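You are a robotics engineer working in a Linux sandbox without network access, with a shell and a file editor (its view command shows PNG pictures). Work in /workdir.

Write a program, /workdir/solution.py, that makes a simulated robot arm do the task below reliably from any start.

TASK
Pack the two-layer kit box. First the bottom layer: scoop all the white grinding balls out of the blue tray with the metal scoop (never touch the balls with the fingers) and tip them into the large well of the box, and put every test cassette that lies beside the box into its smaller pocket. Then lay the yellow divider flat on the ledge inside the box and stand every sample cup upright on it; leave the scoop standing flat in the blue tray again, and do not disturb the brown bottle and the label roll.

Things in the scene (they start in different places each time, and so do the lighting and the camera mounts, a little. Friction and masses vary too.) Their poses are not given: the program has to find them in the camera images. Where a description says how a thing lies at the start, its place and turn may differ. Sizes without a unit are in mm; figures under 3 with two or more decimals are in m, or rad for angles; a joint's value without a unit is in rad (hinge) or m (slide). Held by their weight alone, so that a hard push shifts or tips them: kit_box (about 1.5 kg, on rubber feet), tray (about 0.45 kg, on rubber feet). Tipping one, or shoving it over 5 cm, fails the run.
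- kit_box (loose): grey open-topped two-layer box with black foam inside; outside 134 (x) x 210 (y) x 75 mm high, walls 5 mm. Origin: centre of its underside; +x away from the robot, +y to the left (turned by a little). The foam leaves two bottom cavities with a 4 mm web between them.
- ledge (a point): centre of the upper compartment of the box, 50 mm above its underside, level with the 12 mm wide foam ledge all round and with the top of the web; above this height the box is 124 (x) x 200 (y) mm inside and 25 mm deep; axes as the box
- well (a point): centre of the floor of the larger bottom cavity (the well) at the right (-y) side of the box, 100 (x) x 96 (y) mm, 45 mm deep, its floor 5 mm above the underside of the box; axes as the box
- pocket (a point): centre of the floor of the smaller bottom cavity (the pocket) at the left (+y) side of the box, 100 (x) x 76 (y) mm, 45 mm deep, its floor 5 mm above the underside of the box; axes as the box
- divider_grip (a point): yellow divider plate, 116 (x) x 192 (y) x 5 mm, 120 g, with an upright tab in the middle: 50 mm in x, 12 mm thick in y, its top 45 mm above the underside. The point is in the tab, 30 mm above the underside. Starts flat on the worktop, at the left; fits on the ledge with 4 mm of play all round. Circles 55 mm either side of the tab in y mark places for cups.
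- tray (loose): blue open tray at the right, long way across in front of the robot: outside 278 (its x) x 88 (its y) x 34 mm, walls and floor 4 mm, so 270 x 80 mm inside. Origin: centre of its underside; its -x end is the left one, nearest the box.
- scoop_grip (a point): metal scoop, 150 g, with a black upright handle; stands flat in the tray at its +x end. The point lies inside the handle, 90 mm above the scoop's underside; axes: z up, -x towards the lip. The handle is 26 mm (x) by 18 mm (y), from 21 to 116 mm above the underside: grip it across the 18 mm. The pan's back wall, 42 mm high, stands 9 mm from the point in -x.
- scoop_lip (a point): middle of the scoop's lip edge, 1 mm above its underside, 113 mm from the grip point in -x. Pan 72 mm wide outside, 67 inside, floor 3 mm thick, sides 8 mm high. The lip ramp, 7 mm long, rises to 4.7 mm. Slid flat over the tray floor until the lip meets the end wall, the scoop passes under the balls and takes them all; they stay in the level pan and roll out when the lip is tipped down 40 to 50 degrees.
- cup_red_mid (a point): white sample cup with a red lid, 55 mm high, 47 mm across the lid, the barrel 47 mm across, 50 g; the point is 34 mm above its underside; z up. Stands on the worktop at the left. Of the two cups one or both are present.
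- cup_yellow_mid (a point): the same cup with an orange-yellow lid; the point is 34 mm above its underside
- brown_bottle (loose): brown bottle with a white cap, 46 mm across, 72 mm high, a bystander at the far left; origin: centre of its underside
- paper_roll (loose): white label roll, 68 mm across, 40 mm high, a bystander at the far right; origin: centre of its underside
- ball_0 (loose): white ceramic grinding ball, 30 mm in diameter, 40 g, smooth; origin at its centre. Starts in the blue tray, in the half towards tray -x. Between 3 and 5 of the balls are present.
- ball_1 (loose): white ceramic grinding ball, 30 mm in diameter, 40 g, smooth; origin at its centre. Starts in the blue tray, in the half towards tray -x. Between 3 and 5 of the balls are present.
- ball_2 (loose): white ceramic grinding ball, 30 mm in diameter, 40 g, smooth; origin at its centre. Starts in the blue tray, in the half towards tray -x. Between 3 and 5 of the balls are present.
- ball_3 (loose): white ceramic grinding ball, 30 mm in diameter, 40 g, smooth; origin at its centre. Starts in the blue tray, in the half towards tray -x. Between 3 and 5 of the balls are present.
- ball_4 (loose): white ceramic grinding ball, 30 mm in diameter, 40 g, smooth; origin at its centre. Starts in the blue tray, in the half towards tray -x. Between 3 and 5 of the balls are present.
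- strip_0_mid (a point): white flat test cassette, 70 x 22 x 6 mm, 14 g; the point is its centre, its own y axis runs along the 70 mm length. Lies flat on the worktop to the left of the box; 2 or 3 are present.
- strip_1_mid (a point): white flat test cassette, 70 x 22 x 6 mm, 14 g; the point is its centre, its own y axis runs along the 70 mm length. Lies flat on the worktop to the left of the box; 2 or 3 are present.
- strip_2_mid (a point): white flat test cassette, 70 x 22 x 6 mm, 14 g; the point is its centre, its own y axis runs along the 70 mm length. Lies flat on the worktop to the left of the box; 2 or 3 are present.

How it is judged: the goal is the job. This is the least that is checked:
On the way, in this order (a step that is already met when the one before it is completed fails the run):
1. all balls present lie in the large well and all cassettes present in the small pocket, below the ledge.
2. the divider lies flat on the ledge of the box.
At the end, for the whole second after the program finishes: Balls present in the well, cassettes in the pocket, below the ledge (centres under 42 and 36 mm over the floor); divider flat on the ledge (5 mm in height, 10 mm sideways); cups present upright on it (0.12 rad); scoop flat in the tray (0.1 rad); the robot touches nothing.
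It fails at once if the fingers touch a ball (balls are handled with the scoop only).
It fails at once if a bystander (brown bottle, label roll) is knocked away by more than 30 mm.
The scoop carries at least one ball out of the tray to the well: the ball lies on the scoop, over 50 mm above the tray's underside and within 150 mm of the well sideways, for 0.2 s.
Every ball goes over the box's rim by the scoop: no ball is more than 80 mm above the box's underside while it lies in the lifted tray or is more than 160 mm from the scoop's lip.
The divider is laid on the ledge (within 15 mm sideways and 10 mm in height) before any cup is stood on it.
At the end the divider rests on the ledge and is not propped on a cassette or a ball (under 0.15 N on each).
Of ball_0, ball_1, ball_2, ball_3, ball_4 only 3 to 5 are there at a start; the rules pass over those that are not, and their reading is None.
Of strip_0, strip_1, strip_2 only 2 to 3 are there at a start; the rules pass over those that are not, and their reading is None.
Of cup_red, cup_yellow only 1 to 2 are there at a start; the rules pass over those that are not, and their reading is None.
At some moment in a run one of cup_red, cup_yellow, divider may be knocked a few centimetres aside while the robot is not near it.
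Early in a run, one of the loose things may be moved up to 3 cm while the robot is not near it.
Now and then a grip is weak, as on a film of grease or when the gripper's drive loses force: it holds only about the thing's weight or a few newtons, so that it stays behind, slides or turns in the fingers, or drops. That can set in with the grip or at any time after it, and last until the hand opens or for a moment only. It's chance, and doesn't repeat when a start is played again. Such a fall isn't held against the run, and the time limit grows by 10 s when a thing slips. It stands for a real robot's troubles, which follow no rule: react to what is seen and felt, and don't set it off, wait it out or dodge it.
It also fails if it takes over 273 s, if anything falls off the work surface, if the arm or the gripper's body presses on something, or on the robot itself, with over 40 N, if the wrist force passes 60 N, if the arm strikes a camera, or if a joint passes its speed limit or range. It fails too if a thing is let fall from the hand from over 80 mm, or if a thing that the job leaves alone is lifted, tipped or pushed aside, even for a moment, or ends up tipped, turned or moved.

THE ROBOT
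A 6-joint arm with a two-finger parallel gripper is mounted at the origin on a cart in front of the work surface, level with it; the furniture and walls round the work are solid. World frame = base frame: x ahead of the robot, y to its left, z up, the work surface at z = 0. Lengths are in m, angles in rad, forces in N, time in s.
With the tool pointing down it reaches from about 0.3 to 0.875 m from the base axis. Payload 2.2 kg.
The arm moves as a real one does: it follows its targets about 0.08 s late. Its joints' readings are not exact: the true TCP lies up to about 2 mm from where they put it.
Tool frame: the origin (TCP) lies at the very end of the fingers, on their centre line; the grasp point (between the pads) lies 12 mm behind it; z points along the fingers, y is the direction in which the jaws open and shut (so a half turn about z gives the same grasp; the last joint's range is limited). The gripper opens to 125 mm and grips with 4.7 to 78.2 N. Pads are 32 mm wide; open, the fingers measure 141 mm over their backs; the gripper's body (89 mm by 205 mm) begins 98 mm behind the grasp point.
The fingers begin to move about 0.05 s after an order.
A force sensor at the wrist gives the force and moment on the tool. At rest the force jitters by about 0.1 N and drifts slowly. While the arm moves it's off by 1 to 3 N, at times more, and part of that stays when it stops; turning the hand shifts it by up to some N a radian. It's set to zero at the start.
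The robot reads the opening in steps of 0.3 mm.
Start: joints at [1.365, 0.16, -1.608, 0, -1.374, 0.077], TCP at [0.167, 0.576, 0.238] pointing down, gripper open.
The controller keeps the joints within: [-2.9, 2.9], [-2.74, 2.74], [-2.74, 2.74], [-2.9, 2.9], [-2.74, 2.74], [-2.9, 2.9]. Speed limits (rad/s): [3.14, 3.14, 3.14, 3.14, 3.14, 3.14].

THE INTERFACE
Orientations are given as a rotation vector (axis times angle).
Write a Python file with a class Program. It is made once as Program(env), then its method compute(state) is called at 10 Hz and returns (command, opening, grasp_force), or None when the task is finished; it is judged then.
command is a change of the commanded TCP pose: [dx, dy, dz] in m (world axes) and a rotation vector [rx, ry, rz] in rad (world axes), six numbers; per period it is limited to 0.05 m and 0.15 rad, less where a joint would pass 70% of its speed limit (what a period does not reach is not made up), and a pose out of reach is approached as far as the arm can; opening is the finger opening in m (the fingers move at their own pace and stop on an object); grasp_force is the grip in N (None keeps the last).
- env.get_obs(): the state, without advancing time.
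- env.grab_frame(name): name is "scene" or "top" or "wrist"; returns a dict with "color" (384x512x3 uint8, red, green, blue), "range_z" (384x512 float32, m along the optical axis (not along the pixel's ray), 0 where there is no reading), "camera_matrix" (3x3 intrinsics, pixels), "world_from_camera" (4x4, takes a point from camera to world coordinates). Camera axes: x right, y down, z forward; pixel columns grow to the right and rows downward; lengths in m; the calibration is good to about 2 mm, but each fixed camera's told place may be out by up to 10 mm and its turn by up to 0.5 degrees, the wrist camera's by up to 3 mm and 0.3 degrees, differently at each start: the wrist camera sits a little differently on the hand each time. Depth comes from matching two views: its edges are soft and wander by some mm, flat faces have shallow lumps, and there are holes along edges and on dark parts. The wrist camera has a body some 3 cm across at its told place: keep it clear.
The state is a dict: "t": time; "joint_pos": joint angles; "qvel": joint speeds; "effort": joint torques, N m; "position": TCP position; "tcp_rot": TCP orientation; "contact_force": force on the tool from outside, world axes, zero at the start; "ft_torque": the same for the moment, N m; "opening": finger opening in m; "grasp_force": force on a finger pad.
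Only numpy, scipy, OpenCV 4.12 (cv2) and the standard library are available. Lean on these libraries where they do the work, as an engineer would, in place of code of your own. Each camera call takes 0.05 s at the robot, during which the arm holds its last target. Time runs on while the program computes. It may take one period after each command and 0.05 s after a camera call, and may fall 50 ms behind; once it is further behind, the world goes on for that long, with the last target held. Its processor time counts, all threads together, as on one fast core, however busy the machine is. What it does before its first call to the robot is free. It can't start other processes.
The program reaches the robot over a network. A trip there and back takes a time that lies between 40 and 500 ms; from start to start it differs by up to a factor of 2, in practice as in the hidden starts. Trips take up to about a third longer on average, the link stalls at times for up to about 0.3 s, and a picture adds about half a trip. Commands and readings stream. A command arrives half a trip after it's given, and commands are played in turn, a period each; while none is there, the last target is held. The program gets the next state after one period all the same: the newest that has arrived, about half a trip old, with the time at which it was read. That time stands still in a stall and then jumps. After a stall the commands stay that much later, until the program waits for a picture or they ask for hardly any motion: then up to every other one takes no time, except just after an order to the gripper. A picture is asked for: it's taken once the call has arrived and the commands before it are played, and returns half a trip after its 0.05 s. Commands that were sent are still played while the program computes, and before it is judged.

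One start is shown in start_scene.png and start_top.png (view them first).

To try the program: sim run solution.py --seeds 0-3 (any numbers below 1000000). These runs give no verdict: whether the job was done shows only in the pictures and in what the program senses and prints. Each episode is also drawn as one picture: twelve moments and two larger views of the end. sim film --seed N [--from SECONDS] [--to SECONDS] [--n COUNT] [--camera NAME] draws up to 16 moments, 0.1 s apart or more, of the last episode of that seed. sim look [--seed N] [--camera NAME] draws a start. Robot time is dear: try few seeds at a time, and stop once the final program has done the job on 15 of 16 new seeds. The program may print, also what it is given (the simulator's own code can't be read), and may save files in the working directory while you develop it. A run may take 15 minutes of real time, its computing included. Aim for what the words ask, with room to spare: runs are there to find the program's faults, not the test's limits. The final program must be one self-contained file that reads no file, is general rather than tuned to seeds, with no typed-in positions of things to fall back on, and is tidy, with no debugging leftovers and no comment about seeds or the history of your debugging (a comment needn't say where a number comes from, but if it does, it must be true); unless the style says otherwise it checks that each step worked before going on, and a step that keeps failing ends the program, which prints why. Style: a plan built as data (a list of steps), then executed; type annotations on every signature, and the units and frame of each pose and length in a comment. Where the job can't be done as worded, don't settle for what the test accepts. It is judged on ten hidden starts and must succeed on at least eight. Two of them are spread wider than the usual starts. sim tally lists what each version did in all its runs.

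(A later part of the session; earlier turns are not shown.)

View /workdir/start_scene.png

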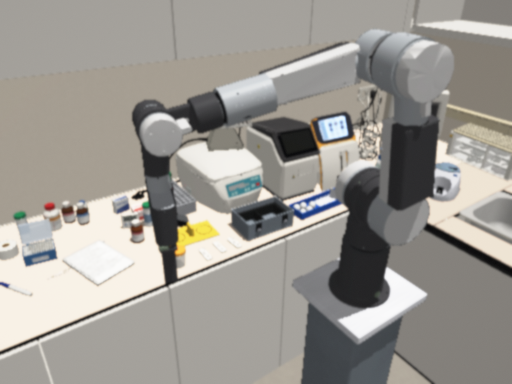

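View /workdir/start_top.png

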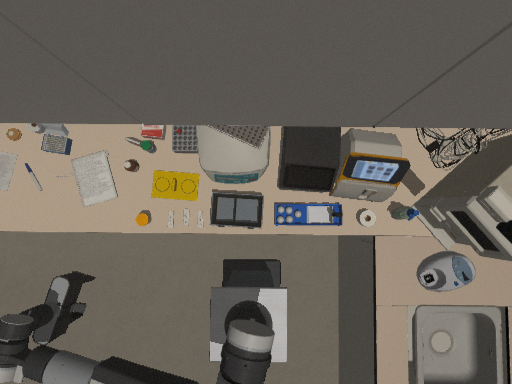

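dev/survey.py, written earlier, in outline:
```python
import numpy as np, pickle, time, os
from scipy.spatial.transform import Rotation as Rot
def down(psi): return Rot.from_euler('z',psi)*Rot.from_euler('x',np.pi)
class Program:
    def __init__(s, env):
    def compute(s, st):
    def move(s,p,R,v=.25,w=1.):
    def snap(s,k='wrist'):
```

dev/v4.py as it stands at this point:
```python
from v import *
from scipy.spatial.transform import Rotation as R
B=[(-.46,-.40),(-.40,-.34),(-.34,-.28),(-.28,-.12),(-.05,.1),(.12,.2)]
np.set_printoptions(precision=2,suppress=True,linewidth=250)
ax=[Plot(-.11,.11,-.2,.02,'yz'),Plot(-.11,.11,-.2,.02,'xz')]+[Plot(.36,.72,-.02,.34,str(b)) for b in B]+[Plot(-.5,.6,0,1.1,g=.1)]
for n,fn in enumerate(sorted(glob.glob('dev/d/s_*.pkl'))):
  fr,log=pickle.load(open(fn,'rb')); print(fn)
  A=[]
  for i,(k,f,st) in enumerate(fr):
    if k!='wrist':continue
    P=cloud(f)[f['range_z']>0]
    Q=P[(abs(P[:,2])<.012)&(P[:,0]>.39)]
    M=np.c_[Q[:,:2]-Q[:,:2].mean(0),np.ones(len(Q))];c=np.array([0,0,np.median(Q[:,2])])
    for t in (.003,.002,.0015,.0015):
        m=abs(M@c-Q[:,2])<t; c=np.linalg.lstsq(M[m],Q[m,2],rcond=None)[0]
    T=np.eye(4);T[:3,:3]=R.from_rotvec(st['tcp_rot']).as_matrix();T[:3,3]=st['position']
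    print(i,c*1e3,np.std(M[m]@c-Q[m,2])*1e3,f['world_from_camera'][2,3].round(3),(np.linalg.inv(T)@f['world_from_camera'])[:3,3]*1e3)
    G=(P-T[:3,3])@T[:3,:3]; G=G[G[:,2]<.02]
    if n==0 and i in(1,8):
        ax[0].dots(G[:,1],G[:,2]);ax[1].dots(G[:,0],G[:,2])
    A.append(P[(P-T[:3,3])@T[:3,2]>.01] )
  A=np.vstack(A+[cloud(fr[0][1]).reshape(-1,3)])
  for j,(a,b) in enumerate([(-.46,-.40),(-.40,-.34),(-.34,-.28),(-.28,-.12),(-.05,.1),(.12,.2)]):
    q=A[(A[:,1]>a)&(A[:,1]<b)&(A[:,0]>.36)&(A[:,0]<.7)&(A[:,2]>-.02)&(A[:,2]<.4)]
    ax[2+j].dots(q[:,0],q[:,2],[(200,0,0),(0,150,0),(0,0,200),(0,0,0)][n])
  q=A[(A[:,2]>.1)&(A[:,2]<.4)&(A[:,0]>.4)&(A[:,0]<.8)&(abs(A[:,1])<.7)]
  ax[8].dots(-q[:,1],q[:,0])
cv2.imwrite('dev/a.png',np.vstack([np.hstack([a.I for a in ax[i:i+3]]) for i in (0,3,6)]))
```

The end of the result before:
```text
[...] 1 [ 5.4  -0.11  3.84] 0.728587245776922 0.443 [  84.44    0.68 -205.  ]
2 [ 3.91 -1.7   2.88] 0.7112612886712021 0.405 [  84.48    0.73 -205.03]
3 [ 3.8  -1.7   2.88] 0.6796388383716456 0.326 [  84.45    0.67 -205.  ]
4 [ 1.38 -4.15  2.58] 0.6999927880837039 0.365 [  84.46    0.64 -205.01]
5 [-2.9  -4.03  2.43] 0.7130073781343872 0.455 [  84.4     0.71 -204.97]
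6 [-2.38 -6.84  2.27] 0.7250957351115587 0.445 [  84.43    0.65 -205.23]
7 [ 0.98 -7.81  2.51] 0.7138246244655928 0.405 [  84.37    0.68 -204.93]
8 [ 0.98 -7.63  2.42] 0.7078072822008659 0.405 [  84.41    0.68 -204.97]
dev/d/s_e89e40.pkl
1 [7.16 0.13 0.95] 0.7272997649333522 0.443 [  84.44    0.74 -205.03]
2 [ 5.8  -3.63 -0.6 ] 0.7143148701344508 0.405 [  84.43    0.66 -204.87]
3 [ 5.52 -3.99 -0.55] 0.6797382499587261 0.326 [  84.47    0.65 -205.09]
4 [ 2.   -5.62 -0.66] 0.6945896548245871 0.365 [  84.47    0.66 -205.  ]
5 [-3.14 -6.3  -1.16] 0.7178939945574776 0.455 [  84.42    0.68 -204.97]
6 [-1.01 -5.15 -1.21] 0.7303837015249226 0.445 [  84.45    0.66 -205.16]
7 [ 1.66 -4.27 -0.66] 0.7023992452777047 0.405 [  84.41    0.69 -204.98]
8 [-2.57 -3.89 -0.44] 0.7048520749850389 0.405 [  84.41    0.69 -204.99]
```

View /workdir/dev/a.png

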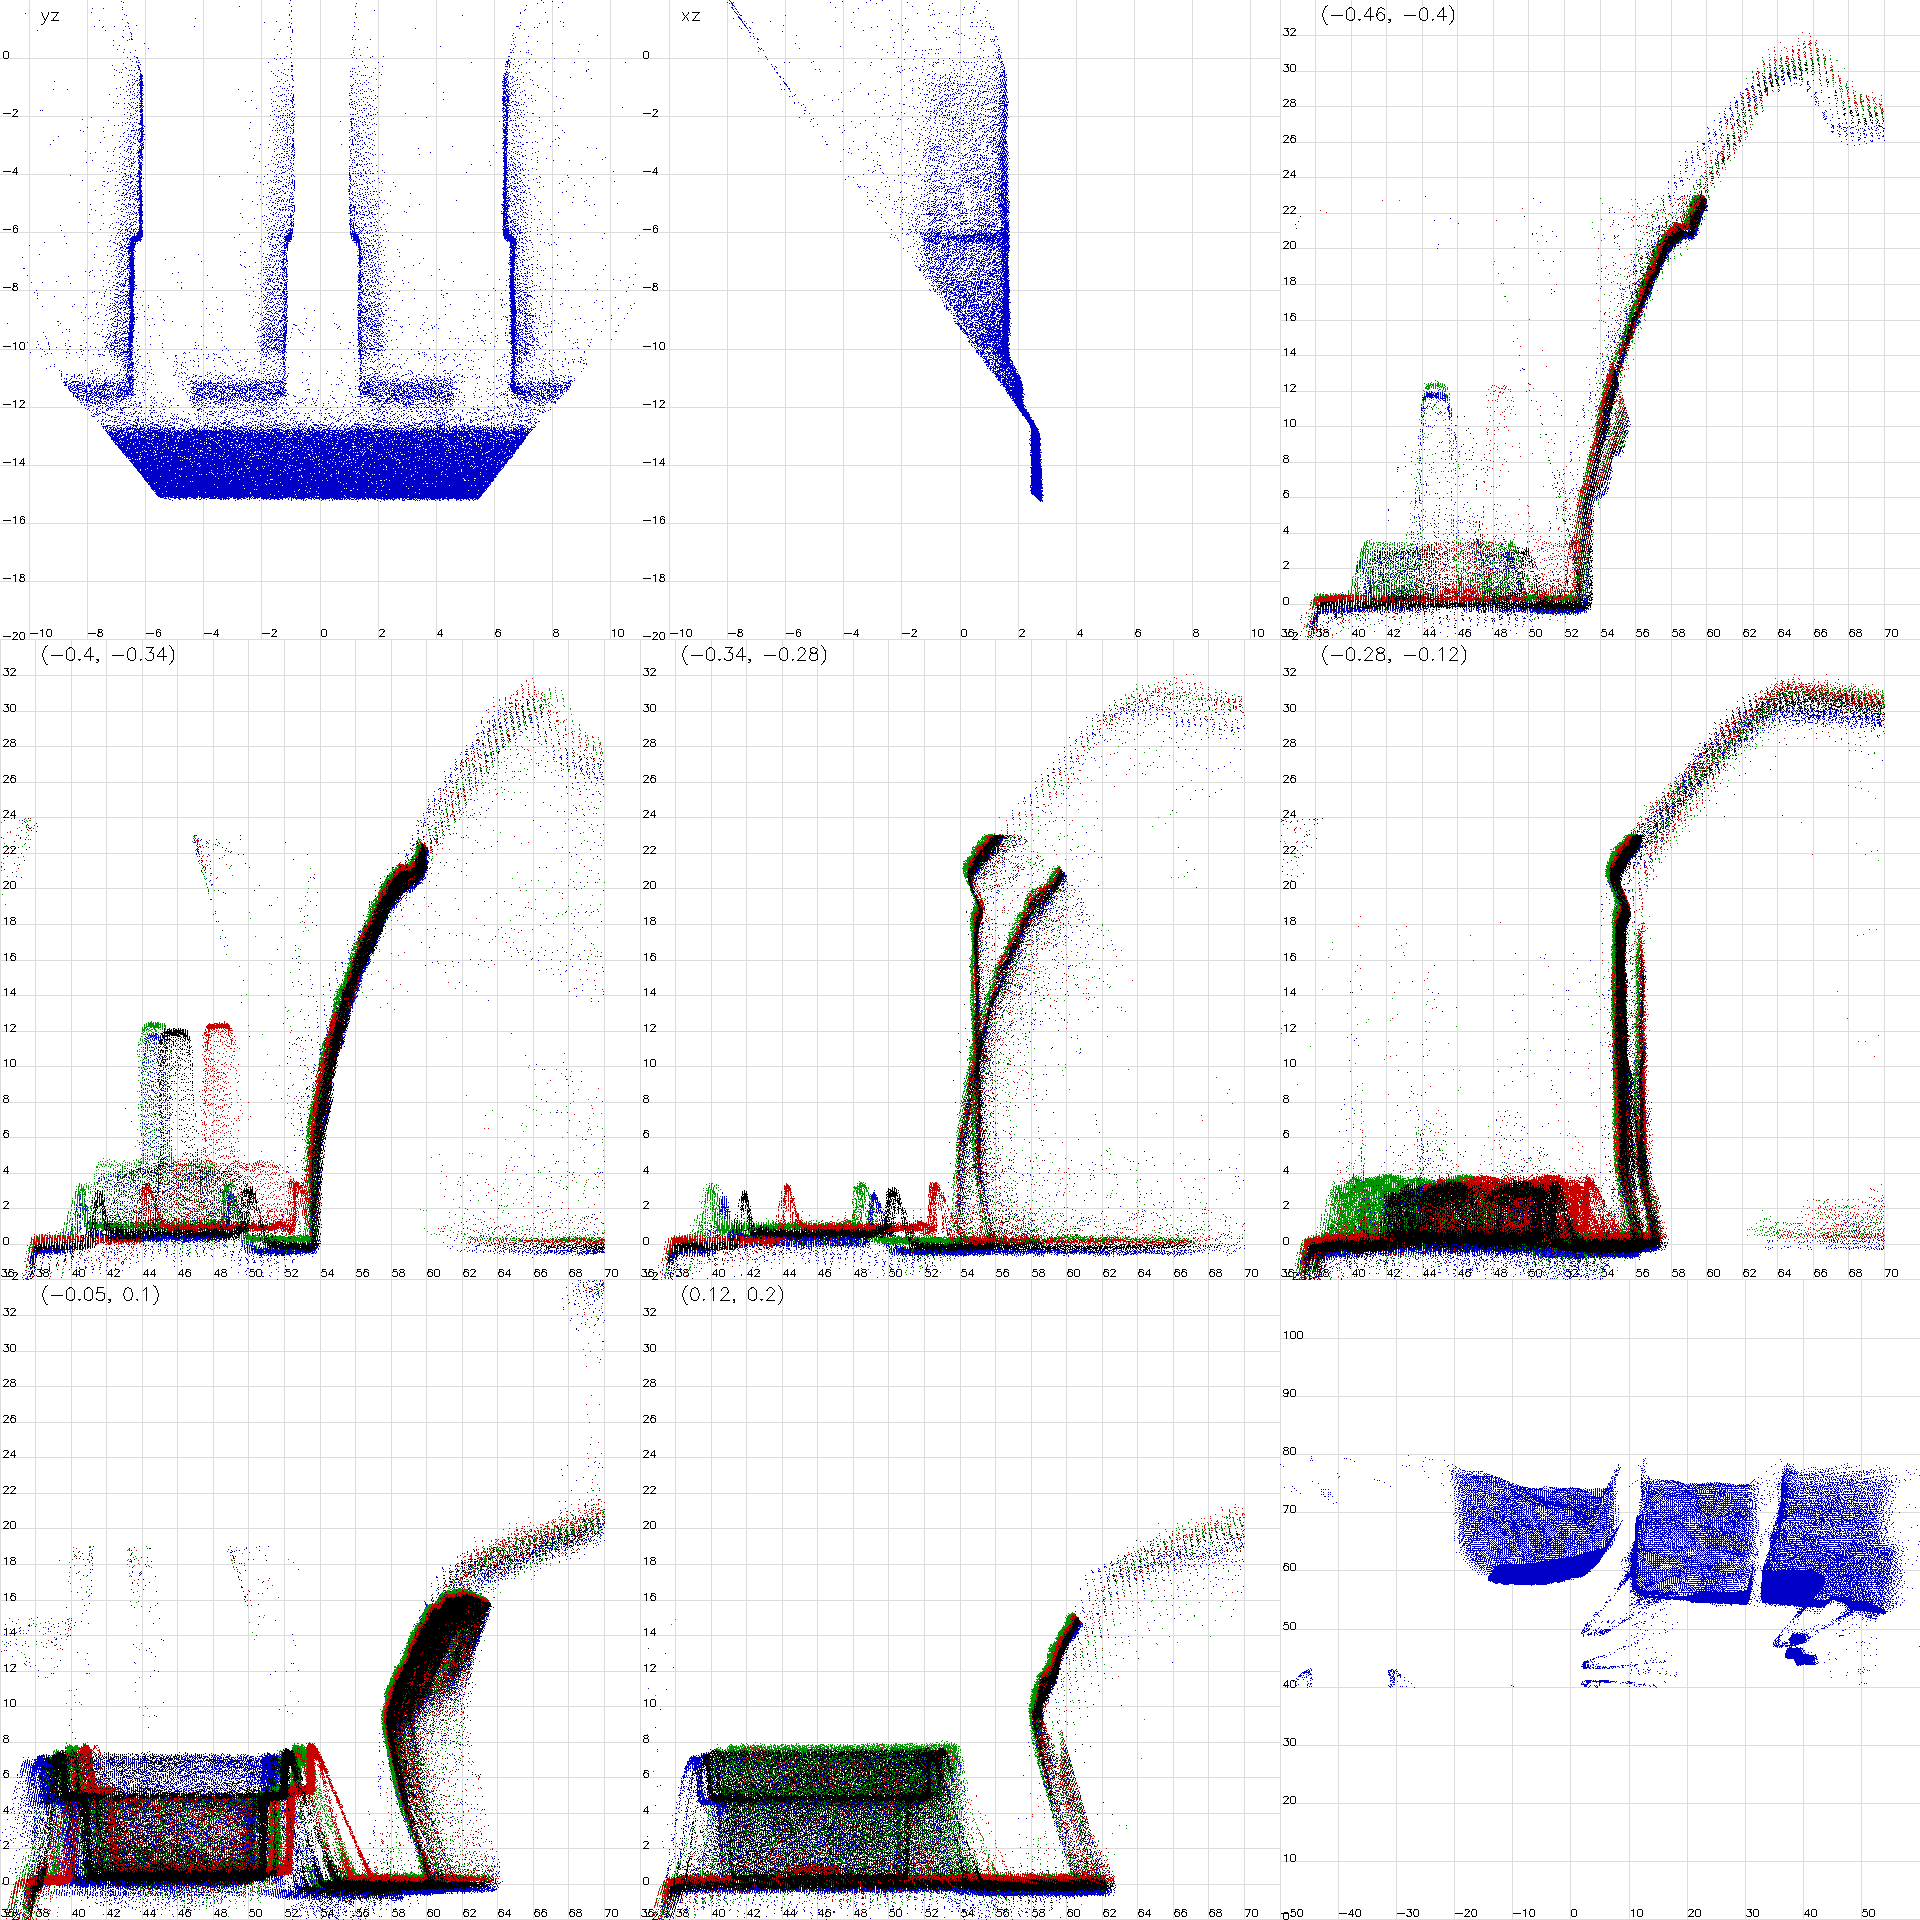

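```bash
cd /workdir; cat > dev/t2.py <<'E'
import sys; sys.path.insert(0,'/workdir/dev')
import survey, pickle, numpy as np
from survey import down
class Program(survey.Program):
    def show(s,tag=''):
        print(tag,round(s.st['t'],2),'cmd',(s.p*1e3).round(1),'pos',(s.st['position']*1e3).round(1),'F',s.st['contact_force'].round(1),'o',round(s.st['opening']*1e3,1),round(s.st['grasp_force'],1))
    def run(s):
        yield from s.move((.1,.62,.45),down(0.85)); s.snap('scene');s.snap('top')
        yield from s.move((.1,.62,.45),down(2.42)); s.snap('scene');s.snap('top')
        pickle.dump((s.fr,s.log),open('/workdir/dev/d/hand.pkl','wb'))
        yield from s.move((.42,.62,.12),down(1))
        s.o=.03
        for i in range(16):
            yield np.zeros(6),s.o,None
            s.show()
        yield from s.move((.42,.62,.006),down(1))
        f0=s.st['contact_force'][2]
        for i in range(40):
            s.p[2]-=.0005
            yield np.array([0,0,-.0005,0,0,0]),s.o,None
            s.show()
            if s.st['contact_force'][2]-f0>8:break
        for i in range(10):
            yield np.zeros(6),s.o,None
            s.show('h')
        for i in range(12):
            s.p[2]+=.0005
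            yield np.array([0,0,.0005,0,0,0]),s.o,None
            s.show('u')
        yield from s.move((.42,.62,.1),down(1))
E
sim run dev/t2.py --seeds 5; python3 -c "
import pickle,cv2,numpy as np
fr,_=pickle.load(open('dev/d/hand.pkl','rb'))
cv2.imwrite('dev/a.png',cv2.resize(np.hstack([fr[i][1]['color'][...,::-1] for i in (0,2)]),None,fx=2,fy=2))"
```

View /workdir/dev/a.png

```text
seed 5: ran (18.67 s)
  peaks (forces smoothed over 0.04 s; joint_speed as a share of its limit): {'wrist_N': 13.73, 'joint_speed': 0.31}
  printed:
    1.97 [ 0.96 -0.1   0.04] [-1.3 -2.1  0.3] [ 1.48  0.23 -1.13 -0.   -1.78  0.63] [ 1.68 -0.07 -0.09]
    5.42 [ 0.93 -0.03  0.22] [ 2.  -1.3  0.6] [ 1.48  0.23 -1.13 -0.   -1.77 -0.94] [-1.84 -2.99 -0.06]
    9.12 [0.99 0.04 0.14] [-0.7 -2.1  0.1] [ 1.04  0.6  -1.27 -0.   -1.27  0.04] [1.02 0.38 0.21]
     9.23 cmd [420. 620. 120.] pos [421.  620.1 120.2] F [1.  0.2 0.2] o 124.9 0.0
     9.28 cmd [420. 620. 120.] pos [421.  620.2 120.3] F [1.  0.3 0.3] o 124.9 0.0
     9.43 cmd [420. 620. 120.] pos [421.1 620.  120.2] F [1.  0.1 0.1] o 105.9 0.0
     9.53 cmd [420. 620. 120.] pos [421.1 620.1 120.2] F [ 1.1 -0.1  0.2] o 79.5 0.0
     9.63 cmd [420. 620. 120.] pos [421.1 620.  120.1] F [ 1.2 -0.1  0.2] o 51.8 0.0
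     9.73 cmd [420. 620. 120.] pos [421.1 620.1 120.2] F [1.3 0.1 0.3] o 33.1 0.0
     9.82 cmd [420. 620. 120.] pos [421.1 620.  120.1] F [1.1 0.  0. ] o 30.4 0.0
     9.93 cmd [420. 620. 120.] pos [421.1 620.1 120.3] F [1.2 0.1 0.1] o 30.1 0.0
     10.03 cmd [420. 620. 120.] pos [421.1 620.  120.2] F [ 1.2 -0.  -0. ] o 30.1 0.0
     10.12 cmd [420. 620. 120.] pos [421.1 620.1 120.2] F [1.3 0.1 0. ] o 30.1 0.0
     10.22 cmd [420. 620. 120.] pos [421.1 620.  120.1] F [ 1.3  0.  -0.2] o 30.1 0.0
     10.33 cmd [420. 620. 120.] pos [421.1 620.1 120.3] F [ 1.3 -0.   0. ] o 30.1 0.0
     10.42 cmd [420. 620. 120.] pos [421.1 620.1 120.4] F [ 1.5  0.1 -0. ] o 30.1 0.0
     10.52 cmd [420. 620. 120.] pos [421.1 620.1 120.4] F [ 1.2  0.2 -0.1] o 30.1 0.0
     10.63 cmd [420. 620. 120.] pos [421.1 620.1 120.4] F [ 1.3  0.1 -0. ] o 30.1 0.0
     10.73 cmd [420. 620. 120.] pos [421.1 620.1 120.4] F [1.4 0.1 0.1] o 30.1 0.0
    12.03 [ 0.94 -0.21  0.08] [-1.  -2.3  0.5] [ 1.04  0.71 -1.34 -0.   -1.1   0.04] [1.03 0.06 0.15]
     12.12 cmd [420.  620.    5.5] pos [421.  619.8   6.1] F [1.4 0.  0. ] o 30.1 0.0
     12.23 cmd [420. 620.   5.] pos [421.  619.8   6.1] F [1.2 0.1 0.2] o 30.1 0.0
     12.32 cmd [420.  620.    4.5] pos [421.  619.8   6.1] F [ 1.  0. -0.] o 30.1 0.0
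     12.43 cmd [420. 620.   4.] pos [421.1 620.1   6.1] F [ 1.3  0.1 -0.1] o 30.1 0.0
     12.53 cmd [420.  620.    3.5] pos [421.3 620.4   6. ] F [ 1.3 -0.2 -0.1] o 30.1 0.0
     12.63 cmd [420. 620.   3.] pos [421.3 620.2   5. ] F [ 1.2 -0.3  0. ] o 30.1 0.0
     12.72 cmd [420.  620.    2.5] pos [421.2 620.2   4.3] F [1.2 0.1 0.1] o 30.1 0.0
     12.82 cmd [420. 620.   2.] pos [421.2 620.2   3.6] F [1.1 0.  0. ] o 30.1 0.0
     12.93 cmd [420.  620.    1.5] pos [421.3 620.2   3.1] F [ 1.3 -0.   0.1] o 30.1 0.0
     13.03 cmd [420. 620.   1.] pos [421.3 620.3   2.6] F [ 1.  -0.1  0. ] o 30.1 0.0
     13.13 cmd [4.2e+02 6.2e+02 5.0e-01] pos [421.3 620.4   2.1] F [ 1.   0.1 -0.3] o 30.1 0.0
     13.23 cmd [420. 620.   0.] pos [421.3 620.5   1.7] F [ 0.9  0.  -0.2] o 30.1 0.0
     13.33 cmd [ 4.2e+02  6.2e+02 -5.0e-01] pos [421.3 620.5   1.2] F [ 1.4  0.1 -0.1] o 30.1 0.0
     13.43 cmd [420. 620.  -1.] pos [421.3 620.6   0.8] F [ 1.3 -0.   0.1] o 30.1 0.0
     13.53 cmd [420.  620.   -1.5] pos [4.214e+02 6.207e+02 5.000e-01] F [ 0.6 -0.3  3.3] o 30.1 2.0
     13.63 cmd [420. 620.  -2.] pos [4.214e+02 6.207e+02 5.000e-01] F [ 0.2 -0.4  4.3] o 30.1 2.2
     13.72 cmd [420.  620.   -2.5] pos [4.214e+02 6.207e+02 5.000e-01] F [-0.1 -0.6  7.2] o 30.1 3.7
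     13.82 cmd [420. 620.  -3.] pos [4.214e+02 6.207e+02 5.000e-01] F [-0.6 -1.1  8.9] o 30.1 4.5
    h 13.93 cmd [420. 620.  -3.] pos [4.214e+02 6.207e+02 4.000e-01] F [-1.1 -1.4 11.2] o 30.1 5.6
    h 14.03 cmd [420. 620.  -3.] pos [4.214e+02 6.207e+02 4.000e-01] F [-1.5 -2.  13. ] o 30.1 6.6
    h 14.13 cmd [420. 620.  -3.] pos [4.214e+02 6.207e+02 4.000e-01] F [-1.5 -2.  13. ] o 30.1 6.7
    h 14.22 cmd [420. 620.  -3.] pos [4.214e+02 6.207e+02 4.000e-01] F [-1.6 -2.  13.3] o 30.1 6.7
    h 14.33 cmd [420. 620.  -3.] pos [4.214e+02 6.207e+02 4.000e-01] F [-1.5 -2.  13.5] o 30.1 6.7
    h 14.43 cmd [420. 620.  -3.] pos [4.214e+02 6.207e+02 5.000e-01] F [-1.5 -2.  13.4] o 30.1 6.7
    h 14.53 cmd [420. 620.  -3.] pos [4.214e+02 6.207e+02 4.000e-01] F [-1.6 -2.1 13.3] o 30.1 6.7
    h 14.63 cmd [420. 620.  -3.] pos [4.214e+02 6.207e+02 4.000e-01] F [-1.5 -2.  13.3] o 30.1 6.7
    h 14.72 cmd [420. 620.  -3.] pos [4.214e+02 6.207e+02 4.000e-01] F [-1.6 -2.  13.4] o 30.1 6.7
    h 14.82 cmd [420. 620.  -3.] pos [4.214e+02 6.207e+02 4.000e-01] F [-1.6 -2.1 13.2] o 30.1 6.7
    u 14.93 cmd [420.  620.   -2.5] pos [4.214e+02 6.207e+02 4.000e-01] F [-1.6 -2.1 13.3] o 30.1 6.7
    u 15.03 cmd [420. 620.  -2.] pos [4.214e+02 6.207e+02 4.000e-01] F [-1.7 -1.9 13.2] o 30.1 6.7
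    u 15.13 cmd [420.  620.   -1.5] pos [4.214e+02 6.207e+02 4.000e-01] F [-1.5 -2.1 13.3] o 30.1 6.7
    u 15.23 cmd [420. 620.  -1.] pos [4.214e+02 6.207e+02 5.000e-01] F [-1.6 -2.  13.3] o 30.1 6.7
    u 15.26 cmd [ 4.2e+02  6.2e+02 -5.0e-01] pos [4.214e+02 6.207e+02 4.000e-01] F [-1.7 -2.1 13.2] o 30.1 6.7
    u 15.43 cmd [420. 620.   0.] pos [4.214e+02 6.207e+02 4.000e-01] F [-1.2 -1.8 11.5] o 30.1 5.8
    u 15.52 cmd [4.2e+02 6.2e+02 5.0e-01] pos [4.214e+02 6.207e+02 4.000e-01] F [-1.3 -1.7 10. ] o 30.1 5.1
    u 15.62 cmd [420. 620.   1.] pos [4.214e+02 6.207e+02 5.000e-01] F [-0.5 -1.2  7.9] o 30.1 4.0
    u 15.72 cmd [420.  620.    1.5] pos [4.214e+02 6.207e+02 5.000e-01] F [-0.1 -0.7  6.3] o 30.1 3.1
    u 15.82 cmd [420. 620.   2.] pos [4.214e+02 6.207e+02 5.000e-01] F [ 0.5 -0.4  4.2] o 30.1 2.1
    u 15.93 cmd [420.  620.    2.5] pos [4.214e+02 6.207e+02 5.000e-01] F [1.3 0.7 0.7] o 30.1 0.4
    u 16.02 cmd [420. 620.   3.] pos [420.8 619.7   0.7] F [ 1.1 -0.4 -0.1] o 30.1 0.0
    17.23 [ 0.85 -0.03  0.08] [-0.8 -1.9  0.1] [ 1.04  0.61 -1.29 -0.   -1.24  0.04] [1.38 0.04 0.05]
seed 5 drawn, picture: /workdir/pics/film_9_5.png
1 run
```

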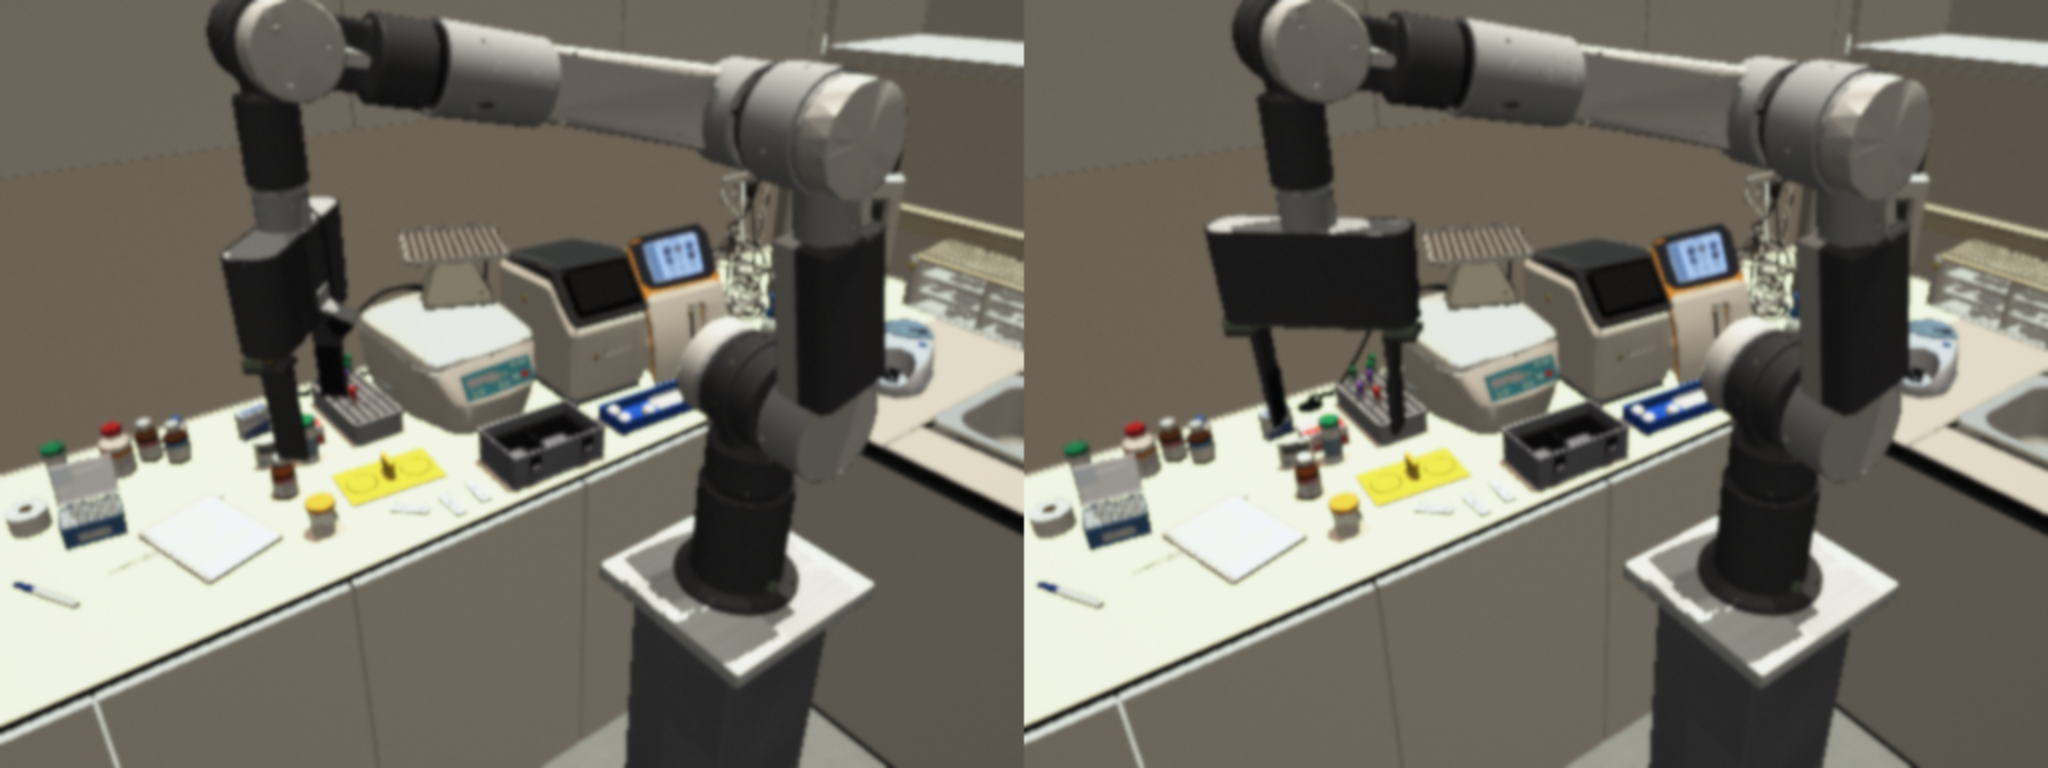

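```bash
cd /workdir; cat > dev/p1.py <<'E'
"""Pack the two-layer kit box: cassettes and balls below, then the divider and the cups.

Units are m, rad, N and s throughout. A pose is a 4x4 matrix that takes points from a thing's own
frame to the world (robot base) frame, unless its comment names another frame. The tool frame has
its origin at the fingertips, z along the fingers, y along the jaws and the camera on its +x side.
"""
from __future__ import annotations

from dataclasses import dataclass
from functools import partial
from itertools import product
from typing import Any, Callable, Generator, Iterable, Sequence

import cv2
import numpy as np
from scipy import ndimage
from scipy.optimize import least_squares
from scipy.spatial.transform import Rotation

cv2.setNumThreads(1)

Array = np.ndarray
Pose = np.ndarray
Command = tuple[Array, float, float]
Motion = Generator[Command, None, Any]

# Kit box, m in the box frame (origin at the centre of its underside).
BOX_HALF = np.array([0.067, 0.105])
BOX_RIM, BOX_LEDGE, BOX_FLOOR = 0.075, 0.050, 0.005
UPPER_HALF = np.array([0.062, 0.100])
WELL_Y, WELL_HALF = -0.040, np.array([0.050, 0.048])
POCKET_Y, POCKET_HALF = 0.050, np.array([0.050, 0.038])
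# Tray, m in the tray frame (origin at the centre of its underside, -x end nearest the box).
TRAY_HALF, TRAY_INNER_HALF = np.array([0.139, 0.044]), np.array([0.135, 0.040])
TRAY_RIM, TRAY_FLOOR = 0.034, 0.004
# Scoop, m in the scoop frame (origin on its underside below the handle, -x towards the lip).
HANDLE_SIZE, HANDLE_TOP = np.array([0.026, 0.018]), 0.116
LIP_X, HEEL_X, PAN_HALF_WIDTH, PAN_FLOOR = -0.113, -0.009, 0.036, 0.003
# Divider, m in its own frame (origin at the centre of its underside).
DIVIDER_HALF, DIVIDER_THICKNESS = np.array([0.058, 0.096]), 0.005
TAB_THICKNESS, TAB_TOP, CUP_PLACE_Y = 0.012, 0.045, 0.055
# Small things, m.
CASSETTE_LENGTH, CASSETTE_WIDTH, CASSETTE_HEIGHT = 0.070, 0.022, 0.006
CUP_RADIUS, CUP_HEIGHT = 0.0235, 0.055
BALL_RADIUS = 0.015
# Hand, m in the tool frame.
MAX_OPENING, PAD_HALF_WIDTH, FINGER_THICKNESS = 0.125, 0.016, 0.008
CAMERA_X, CAMERA_BACK = 0.0844, 0.205


class StepFailed(Exception):
    """A step did not work; the message says why."""


# ------------------------------------------------------------------------------------- geometry


def make_pose(position: Sequence[float] = (0, 0, 0), yaw: float = 0.0, pitch: float = 0.0) -> Pose:
    """A pose at position (m), turned by yaw about z and then by pitch about its own y (rad)."""
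    pose = np.eye(4)
    pose[:3, :3] = Rotation.from_euler("ZY", [yaw, pitch]).as_matrix()
    pose[:3, 3] = position
    return pose


def hand_pose(position: Sequence[float], yaw: float, lean: float = 0.0) -> Pose:
    """Tool pointing down, its x axis at yaw; a positive lean tips it away from its camera side."""
    return make_pose(position, yaw, -lean) @ np.diag([1.0, -1.0, -1.0, 1.0])


def shifted(pose: Pose, offset: Sequence[float]) -> Pose:
    """The pose moved by offset (m, axes of the frame the pose is given in)."""
    return make_pose(offset) @ pose


def at_height(pose: Pose, height: float) -> Pose:
    """The pose moved up or down to a height (m, world z)."""
    return shifted(pose, (0, 0, height - pose[2, 3]))


def transform(pose: Pose, points: Array) -> Array:
    """Points (m) taken from the pose's own frame to its parent frame."""
    return points @ pose[:3, :3].T + pose[:3, 3]


def local(pose: Pose, points: Array) -> Array:
    """Points (m) taken from the pose's parent frame to its own frame."""
    return (points - pose[:3, 3]) @ pose[:3, :3]


def yaw_of(pose: Pose) -> float:
    """Heading of the pose's x axis (rad)."""
    return float(np.arctan2(pose[1, 0], pose[0, 0]))


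def tilt_of(pose: Pose) -> float:
    """Angle between the pose's z axis and the vertical (rad)."""
    return float(np.arccos(np.clip(pose[2, 2], -1.0, 1.0)))


def nearest_half_turn(yaw: float, reference: float) -> float:
    """The heading equal to yaw up to half turns that lies closest to the reference (rad)."""
    return reference + (yaw - reference + np.pi / 2) % np.pi - np.pi / 2


def turn_between(start: Pose, end: Pose) -> Array:
    """Rotation vector from start to end (rad, world axes)."""
    return Rotation.from_matrix(end[:3, :3] @ start[:3, :3].T).as_rotvec()


def blend(start: Pose, end: Pose, share: float) -> Pose:
    """The pose a share (0 to 1) of the way from start to end."""
    pose = make_pose(start[:3, 3] + share * (end[:3, 3] - start[:3, 3]))
    pose[:3, :3] = Rotation.from_rotvec(share * turn_between(start, end)).as_matrix() @ start[:3, :3]
    return pose


def block_distance(points: Array, low: Sequence[float], high: Sequence[float]) -> Array:
    """Signed distance (m) of points from an axis-aligned block, negative inside."""
    excess = np.maximum(np.asarray(low) - points, points - np.asarray(high))
    return np.linalg.norm(np.maximum(excess, 0), axis=-1) + np.minimum(excess.max(axis=-1), 0)


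def slab_distance(points: Array, half: Array, bottom: float, top: float, y: float = 0.0) -> Array:
    """Signed distance (m) of points from a block with half sizes in x and y, centred on (0, y)."""
    return block_distance(points, (-half[0], y - half[1], bottom), (half[0], y + half[1], top))


def box_distance(points: Array) -> Array:
    """Signed distance (m) of points (box frame) from the empty kit box."""
    return np.max([slab_distance(points, BOX_HALF, -1.0, BOX_RIM),
                   -slab_distance(points, UPPER_HALF, BOX_LEDGE, 1.0),
                   -slab_distance(points, WELL_HALF, BOX_FLOOR, 1.0, WELL_Y),
                   -slab_distance(points, POCKET_HALF, BOX_FLOOR, 1.0, POCKET_Y)], axis=0)


def inside(points: Array, half: Array, y: float = 0.0) -> Array:
    """Which points (m) lie over a rectangle with these half sizes, centred on (0, y)."""
    return (np.abs(points[..., 0]) < half[0]) & (np.abs(points[..., 1] - y) < half[1])


def thinned(points: Array, cell: float) -> Array:
    """One of the points for every occupied cube of side cell (m)."""
    keys = np.floor(points / cell).astype(np.int64) @ np.array([1, 1 << 20, 1 << 40])
    return points[np.unique(keys, return_index=True)[1]]


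def fit_plane(points: Array, height: float, bands: Sequence[float]) -> Array:
    """(a, b, c) of z = a x + b y + c, grown from a level plane through narrowing bands (m)."""
    design = np.c_[points[:, :2], np.ones(len(points))]
    plane = np.array([0.0, 0.0, height])
    for band in bands:
        near = np.abs(design @ plane - points[:, 2]) < band
        if near.sum() >= 50:
            plane = np.linalg.lstsq(design[near], points[near, 2], rcond=None)[0]
    return plane


def plane_turn(plane: Array) -> Array:
    """The smallest rotation matrix that takes the vertical to the plane's normal."""
    return Rotation.align_vectors([[-plane[0], -plane[1], 1.0]], [[0.0, 0.0, 1.0]])[0].as_matrix()


@dataclass
class Outline:
    """Smallest rectangle round some points: centre (m), heading of its long side (rad), sides (m)."""

    centre: Array
    yaw: float
    length: float
    width: float

    @staticmethod
    def around(points: Array) -> Outline:
        centre, (a, b), degrees = cv2.minAreaRect(points[:, :2].astype(np.float32) * 1000)
        yaw = np.radians(degrees) + (0.0 if a >= b else np.pi / 2)
        return Outline(np.array(centre) / 1000, float(yaw), max(a, b) / 1000, min(a, b) / 1000)

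    def matches(self, length: float, width: float, tolerance: float) -> bool:
        return abs(self.length - length) < tolerance and abs(self.width - width) < tolerance


# ----------------------------------------------------------------------------------- perception


def pixel_rays(frame: dict) -> Array:
    """Each pixel's ray in the camera frame, scaled to 1 along the optical axis."""
    rows, columns = np.indices(frame["range_z"].shape)
    return np.dstack([columns, rows, np.ones_like(rows)]) @ np.linalg.inv(frame["camera_matrix"]).T


def camera_mount(frame: dict, tool: Pose, opening: float) -> Pose:
    """Pose of the wrist camera in the tool frame, corrected by where it sees the open fingers."""
    mount = np.linalg.inv(tool) @ frame["world_from_camera"]
    depth = frame["range_z"]
    points = transform(mount, pixel_rays(frame) * depth[..., None])[depth > 0]
    x, y, z = points[(points[:, 2] > -0.055) & (points[:, 2] < -0.015)].T
    beyond_pad = np.abs(y) - opening / 2
    on_pad = (np.abs(x) < 0.008) & (np.abs(beyond_pad) < 0.006)
    pads = [y[on_pad & (side * y > 0)] for side in (1, -1)]
    if min(map(len, pads)) < 30:
        raise StepFailed("the wrist camera does not see the fingers")
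    error_y = (np.median(pads[0]) + np.median(pads[1])) / 2
    beyond_pad = np.abs(y - error_y) - opening / 2
    on_edge = (np.abs(x - PAD_HALF_WIDTH) < 0.007) & (beyond_pad > 0.002) & (beyond_pad < 0.006)
    return shifted(mount, (PAD_HALF_WIDTH - np.median(x[on_edge]), -error_y, 0))


class View:
    """A wrist picture as world points (m), levelled so that the worktop lies at z = 0."""

    def __init__(self, frame: dict, tool: Pose, mount: Pose) -> None:
        """tool: world pose of the tool; mount: pose of the camera in the tool frame."""
        depth = frame["range_z"]
        filled = np.where(depth > 0, depth, cv2.medianBlur(depth, 5))
        rays = pixel_rays(frame)
        in_tool = transform(mount, rays * filled[..., None])
        hand = (filled > 0) & (in_tool[..., 2] < 0.004) & (np.abs(in_tool[..., 0]) < 0.05)
        self.seen = filled > 0
        self.clear = self.seen & ~grown(hand & (np.abs(in_tool[..., 1]) < 0.11), 8)
        self.smooth = cv2.morphologyEx(filled, cv2.MORPH_GRADIENT, np.ones((5, 5))) < 0.006

        points = transform(tool, in_tool)[self.clear & self.smooth][::7]
        counts, edges = np.histogram(points[:, 2], bins=24, range=(-0.012, 0.012))
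        plane = fit_plane(points, edges[counts.argmax()], (0.003, 0.002, 0.0015, 0.0015))
        self.tool = at_height(tool, tool[2, 3] - plane @ [tool[0, 3], tool[1, 3], 1.0])
        self.tool[:3, :3] = plane_turn(plane).T @ tool[:3, :3]
        self.camera = self.tool @ mount
        self.rays = rays @ self.camera[:3, :3].T
        self.points = transform(self.tool, in_tool)
        self.height = self.points[..., 2]
        self.colour = frame["color"]

        hue, saturation, value = cv2.split(cv2.cvtColor(frame["color"], cv2.COLOR_RGB2HSV))
        vivid = (saturation > 130) & (value > 30)
        self.red = vivid & ((hue < 8) | (hue > 170))
        self.yellow = vivid & (hue >= 12) & (hue < 40)
        self.blue = (saturation > 100) & (value > 15) & (hue > 98) & (hue < 125)
        self.pale = (saturation < 90) & (value > 50)

    def on_plane(self, mask: Array, plane: Pose) -> Array:
        """Where the rays of the masked pixels meet the xy plane of a pose (m, in its frame)."""
        origin = local(plane, self.camera[:3, 3])
        rays = self.rays[mask] @ plane[:3, :3]
        return origin - rays * (origin[2] / rays[:, 2:])

    def between(self, low: float, high: float) -> Array:
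        """Pixels that show something other than the hand between two heights (m, world z)."""
        return self.clear & (self.height > low) & (self.height < high)


def grown(mask: Array, pixels: int) -> Array:
    """The mask widened by some pixels."""
    return cv2.dilate(mask.astype(np.uint8), np.ones((2 * pixels + 1,) * 2, np.uint8)) > 0


def blobs(mask: Array, min_pixels: int, trim: int = 1) -> list[Array]:
    """Connected parts of a mask, largest first, after trimming off threads and specks."""
    kernel = np.ones((2 * trim + 1,) * 2, np.uint8)
    trimmed = cv2.morphologyEx(mask.astype(np.uint8), cv2.MORPH_OPEN, kernel)
    _, labels, stats, _ = cv2.connectedComponentsWithStats(trimmed, connectivity=4)
    areas = stats[1:, cv2.CC_STAT_AREA]
    return [labels == i + 1 for i in np.argsort(-areas) if areas[i] >= min_pixels]


def find_box(view: View) -> Pose | None:
    """World pose of the kit box: its outline first, then a fit of its shape to the depth points."""
    for blob in blobs(view.between(0.04, 0.085) & ~view.red, 2000):
        outline = Outline.around(view.points[blob])
        if not outline.matches(*(2 * BOX_HALF[::-1]), 0.025):
            continue
        points = view.points[blob & ~view.yellow & (view.height < BOX_RIM - 0.004)]
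        points = points[::max(1, len(points) // 3000)]

        def misfit(guess: Array) -> Array:
            return box_distance(local(make_pose((*guess[:2], 0), guess[2]), points))

        start = [*outline.centre, nearest_half_turn(outline.yaw + np.pi / 2, 0.0)]
        x, y, yaw = least_squares(misfit, start, loss="cauchy", f_scale=0.0015,
                                  x_scale=[1, 1, 10], max_nfev=25).x
        return make_pose((x, y, 0), yaw)
    return None


def find_tray(view: View) -> Pose | None:
    """World pose of the tray, from the blue outline of its rim."""
    mask = view.blue & view.between(-0.005, 0.06)
    for blob in blobs(grown(mask, 3), 1500):
        outline = Outline.around(view.on_plane(blob & mask, make_pose((0, 0, TRAY_RIM))))
        if outline.matches(*(2 * TRAY_HALF), 0.015):
            return make_pose((*outline.centre, 0), nearest_half_turn(outline.yaw, -np.pi / 2))
    return None
E
cat > dev/t3.py <<'E'
from p1 import *
import pickle,glob,time
np.set_printoptions(precision=1,suppress=True,linewidth=200)
def tp(st):
    T=make_pose(st['position']);T[:3,:3]=Rotation.from_rotvec(st['tcp_rot']).as_matrix();return T
for fn in sorted(glob.glob('dev/d/s_*.pkl')):
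    fr,log=pickle.load(open(fn,'rb'));print(fn)
    ms=[camera_mount(f,tp(st),st['opening']) for k,f,st in fr[1:8]]
    print(np.array([m[:2,3] for m in ms]).ravel()*1e3)
    m=ms[0]
    for i,(k,f,st) in enumerate(fr):
        if k!='wrist':continue
        t=time.time();v=View(f,tp(st),m);t1=time.time();b=find_box(v);t2=time.time();tr=find_tray(v)
        print(i,turn_between(tp(st),v.tool)*1e3,((v.tool-tp(st))[2,3]*1e3).round(1),*[None if x is None else np.r_[x[:2,3],yaw_of(x)]*1e3 for x in (b,tr)],round(t1-t,2),round(t2-t1,2))
E
python3 dev/t3.py
```

```text
dev/d/s_2e8642.pkl
[85.2 -0.4 84.8 -0.2 85.2 -0.2 85.  -0.4 85.1 -0.3 85.2 -0.3 85.3 -0.3]
1 [ 1.   5.1 -0. ] 3.5 None None 0.02 0.0
2 [ 2.1  4.3 -0. ] 3.3 None None 0.02 0.0
3 [ 1.9  3.8 -0. ] 2.8 None None 0.01 0.0
4 [4.8 1.  0. ] 3.1 None None 0.01 0.0
5 [ 5.8 -3.  -0. ] 3.5 None [  451.8  -287.9 -1593.6] 0.01 0.0
6 [ 7.2 -2.3 -0. ] 3.7 None [  448.4  -289.8 -1593.5] 0.01 0.0
7 [7.1 1.7 0. ] 3.3 [450.1  62.8 -57.8] None 0.01 0.04
8 [ 7.3  1.7 -0. ] 3.2 [450.   62.7 -58. ] None 0.01 0.03
dev/d/s_32ff20.pkl
[85.5  0.5 85.4  0.5 85.2  0.5 85.2  0.4 85.4  0.5 85.4  0.5 85.3  0.5]
1 [2.8 7.2 0. ] -2.7 None None 0.01 0.0
2 [ 4.1  2.7 -0. ] -2.9 None None 0.02 0.0
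3 [ 4.2  1.7 -0. ] -2.7 None None 0.01 0.0
4 [ 6.9 -0.4 -0. ] -2.7 [465.8  30.6 -32.5] None 0.01 0.02
5 [  0.8 -10.3  -0. ] -4.8 None [  444.6  -284.1 -1503.8] 0.01 0.0
6 [ 9.  -0.2  0. ] -2.8 None [  440.1  -286.1 -1501.8] 0.01 0.0
7 [9.  3.9 0. ] -2.8 [464.1  29.9 -30.4] None 0.01 0.03
8 [8.9 4.  0. ] -2.8 [463.9  30.  -32.7] None 0.01 0.03
dev/d/s_aff0e0.pkl
[85.3 -1.1 85.5 -1.  85.7 -1.1 85.6 -1.1 85.4 -1.  85.4 -1.1 85.6 -1. ]
1 [ 0.3  5.5 -0. ] -2.3 None None 0.01 0.0
2 [ 1.7  3.7 -0. ] -2.5 None None 0.01 0.0
3 [1.7 3.6 0. ] -2.5 None None 0.01 0.0
4 [ 4.   1.7 -0. ] -2.5 None None 0.01 0.0
5 [ 4.8 -2.7 -0. ] -2.6 None [  485.5  -274.8 -1574.4] 0.01 0.0
6 [ 6.8 -3.3  0. ] -2.2 None None 0.01 0.0
7 [7.7 1.5 0. ] -2.6 [471.4  14.2  -5.8] None 0.01 0.03
8 [ 7.5  1.4 -0. ] -2.6 [471.3  14.1  -5.9] None 0.01 0.02
dev/d/s_e89e40.pkl
[83.3 -0.7 83.  -0.8 83.2 -0.7 83.2 -0.8 83.2 -0.7 83.2 -0.9 83.  -0.8]
1 [-0.1  7.3  0. ] 1.1 None None 0.01 0.0
2 [3.5 6.2 0. ] 1.0 None None 0.01 0.0
3 [ 4.   5.8 -0. ] 1.1 None None 0.01 0.0
4 [6.2 3.1 0. ] 1.0 None None 0.01 0.0
5 [ 4.5 -3.2 -0. ] 0.3 None [  462.8  -277.  -1617.2] 0.01 0.0
6 [ 5.1 -1.1  0. ] 1.3 None None 0.01 0.0
7 [5.4 3.  0. ] 1.0 [456.7  51.3 -24.9] None 0.01 0.04
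8 [ 5.4  3.  -0. ] 1.0 [456.7  51.3 -23.1] None 0.01 0.04
```

```bash
cd /workdir; python3 - <<'E'
s=open('dev/p1.py').read()
a=s.index("def fit_plane");b=s.index("def plane_turn")
s=s[:a]+'''def fit_plane(points: Array, heights: Iterable[float], bands: Sequence[float]) -> Array:
    """(a, b, c) of the plane z = a x + b y + c that most points lie on.

    It is grown from level planes at the given heights through narrowing bands (m).
    """
    design = np.c_[points[:, :2], np.ones(len(points))]
    fits = []
    for height in heights:
        plane = np.array([0.0, 0.0, height])
        for band in bands:
            near = np.abs(design @ plane - points[:, 2]) < band
            if near.sum() >= 50:
                plane = np.linalg.lstsq(design[near], points[near, 2], rcond=None)[0]
        fits.append((int(near.sum()), plane))
    return max(fits, key=lambda fit: fit[0])[1]


'''+s[b:]
s=s.replace('''        counts, edges = np.histogram(points[:, 2], bins=24, range=(-0.012, 0.012))
        plane = fit_plane(points, edges[counts.argmax()], (0.003, 0.002, 0.0015, 0.0015))
''','''        plane = fit_plane(points[np.abs(points[:, 2]) < 0.015], np.linspace(-0.006, 0.006, 5),
                          (0.002, 0.002, 0.0015, 0.0015, 0.0012))
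''')
s=s.replace('''        if not outline.matches(*(2 * BOX''','''        print(outline)
        if not outline.matches(*(2 * BOX''')
open('dev/p1.py','w').write(s)
E
python3 dev/t3.py | grep -B2 '^[4-7] '
```

```text
3 [ 1.9  3.8 -0. ] 2.8 None None 0.02 0.0
Outline(centre=array([0.5, 0.1]), yaw=1.5192124943767158, length=0.2380713348388672, width=0.150949951171875)
4 [4.8 0.9 0. ] 3.1 None None 0.01 0.0
Outline(centre=array([0.4, 0. ]), yaw=3.0711702854106644, length=0.14748295593261718, width=0.10936962127685547)
Outline(centre=array([ 0.5, -0.4]), yaw=1.4519463715634944, length=0.24776942443847655, width=0.023107677459716796)
5 [ 5.8 -3.  -0. ] 3.5 None [  451.8  -287.9 -1593.6] 0.02 0.0
6 [ 7.1 -2.2 -0. ] 3.7 None [  448.3  -289.9 -1593.5] 0.01 0.0
Outline(centre=array([0.5, 0.1]), yaw=1.519691330740712, length=0.21538768005371095, width=0.15228099060058595)
7 [7.  1.7 0. ] 3.3 [450.1  62.8 -56.5] None 0.01 0.05
--
3 [4.3 1.7 0. ] -2.7 None None 0.01 0.0
Outline(centre=array([0.5, 0. ]), yaw=1.549937916505178, length=0.23454397583007813, width=0.15307864379882813)
4 [ 6.8 -0.4  0. ] -2.7 [465.8  30.6 -32.4] None 0.01 0.03
Outline(centre=array([ 0.5, -0. ]), yaw=3.1013754590201796, length=0.14628713989257813, width=0.13688760375976564)
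Outline(centre=array([ 0.5, -0.4]), yaw=1.4600920492316654, length=0.2467990264892578, width=0.022172950744628907)
5 [ 7.8 -4.6  0. ] -2.9 None [  443.2  -282.2 -1502.8] 0.01 0.0
6 [ 8.8 -0.2 -0. ] -2.8 None [  440.2  -286.2 -1501.8] 0.01 0.0
Outline(centre=array([0.5, 0. ]), yaw=1.5432451263696998, length=0.23248802185058592, width=0.15264773559570313)
7 [ 9.   3.9 -0. ] -2.8 [464.1  29.9 -31.5] None 0.02 0.04
--
3 [1.7 3.6 0. ] -2.5 None None 0.02 0.0
Outline(centre=array([0.5, 0. ]), yaw=1.5611828478919285, length=0.23777528381347657, width=0.1539879913330078)
4 [ 4.   1.7 -0. ] -2.5 None None 0.01 0.0
Outline(centre=array([ 0.5, -0. ]), yaw=1.5537365163260124, length=0.1518212890625, width=0.14901608276367187)
Outline(centre=array([ 0.5, -0.4]), yaw=1.4676074898278688, length=0.23156353759765624, width=0.021789417266845704)
5 [ 4.8 -2.8 -0. ] -2.5 None [  485.6  -274.8 -1574.4] 0.01 0.0
6 [ 6.8 -3.3  0. ] -2.2 None None 0.01 0.0
Outline(centre=array([0.5, 0. ]), yaw=1.5701447844342087, length=0.23211669921875, width=0.1544530029296875)
7 [ 7.6  1.4 -0. ] -2.6 [471.4  14.2  -6.3] None 0.01 0.03
--
3 [4.  5.7 0. ] 1.1 None None 0.02 0.0
Outline(centre=array([0.5, 0.1]), yaw=1.5438091838885786, length=0.2369832763671875, width=0.1522344970703125)
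4 [ 6.1  2.9 -0. ] 1.0 None None 0.01 0.0
Outline(centre=array([0.4, 0. ]), yaw=3.1193604516517572, length=0.14788845825195313, width=0.11877605438232422)
Outline(centre=array([ 0.5, -0.5]), yaw=1.4472152658869686, length=0.25379837036132813, width=0.02424717903137207)
5 [ 7.2 -1.  -0. ] 1.1 None [  462.3  -276.3 -1617. ] 0.01 0.0
6 [ 5.2 -1.1 -0. ] 1.3 None None 0.01 0.0
Outline(centre=array([0.5, 0. ]), yaw=1.5492016856218256, length=0.22176361083984375, width=0.1519879608154297)
7 [ 5.4  3.  -0. ] 1.1 [456.8  51.3 -25.1] None 0.01 0.05
```

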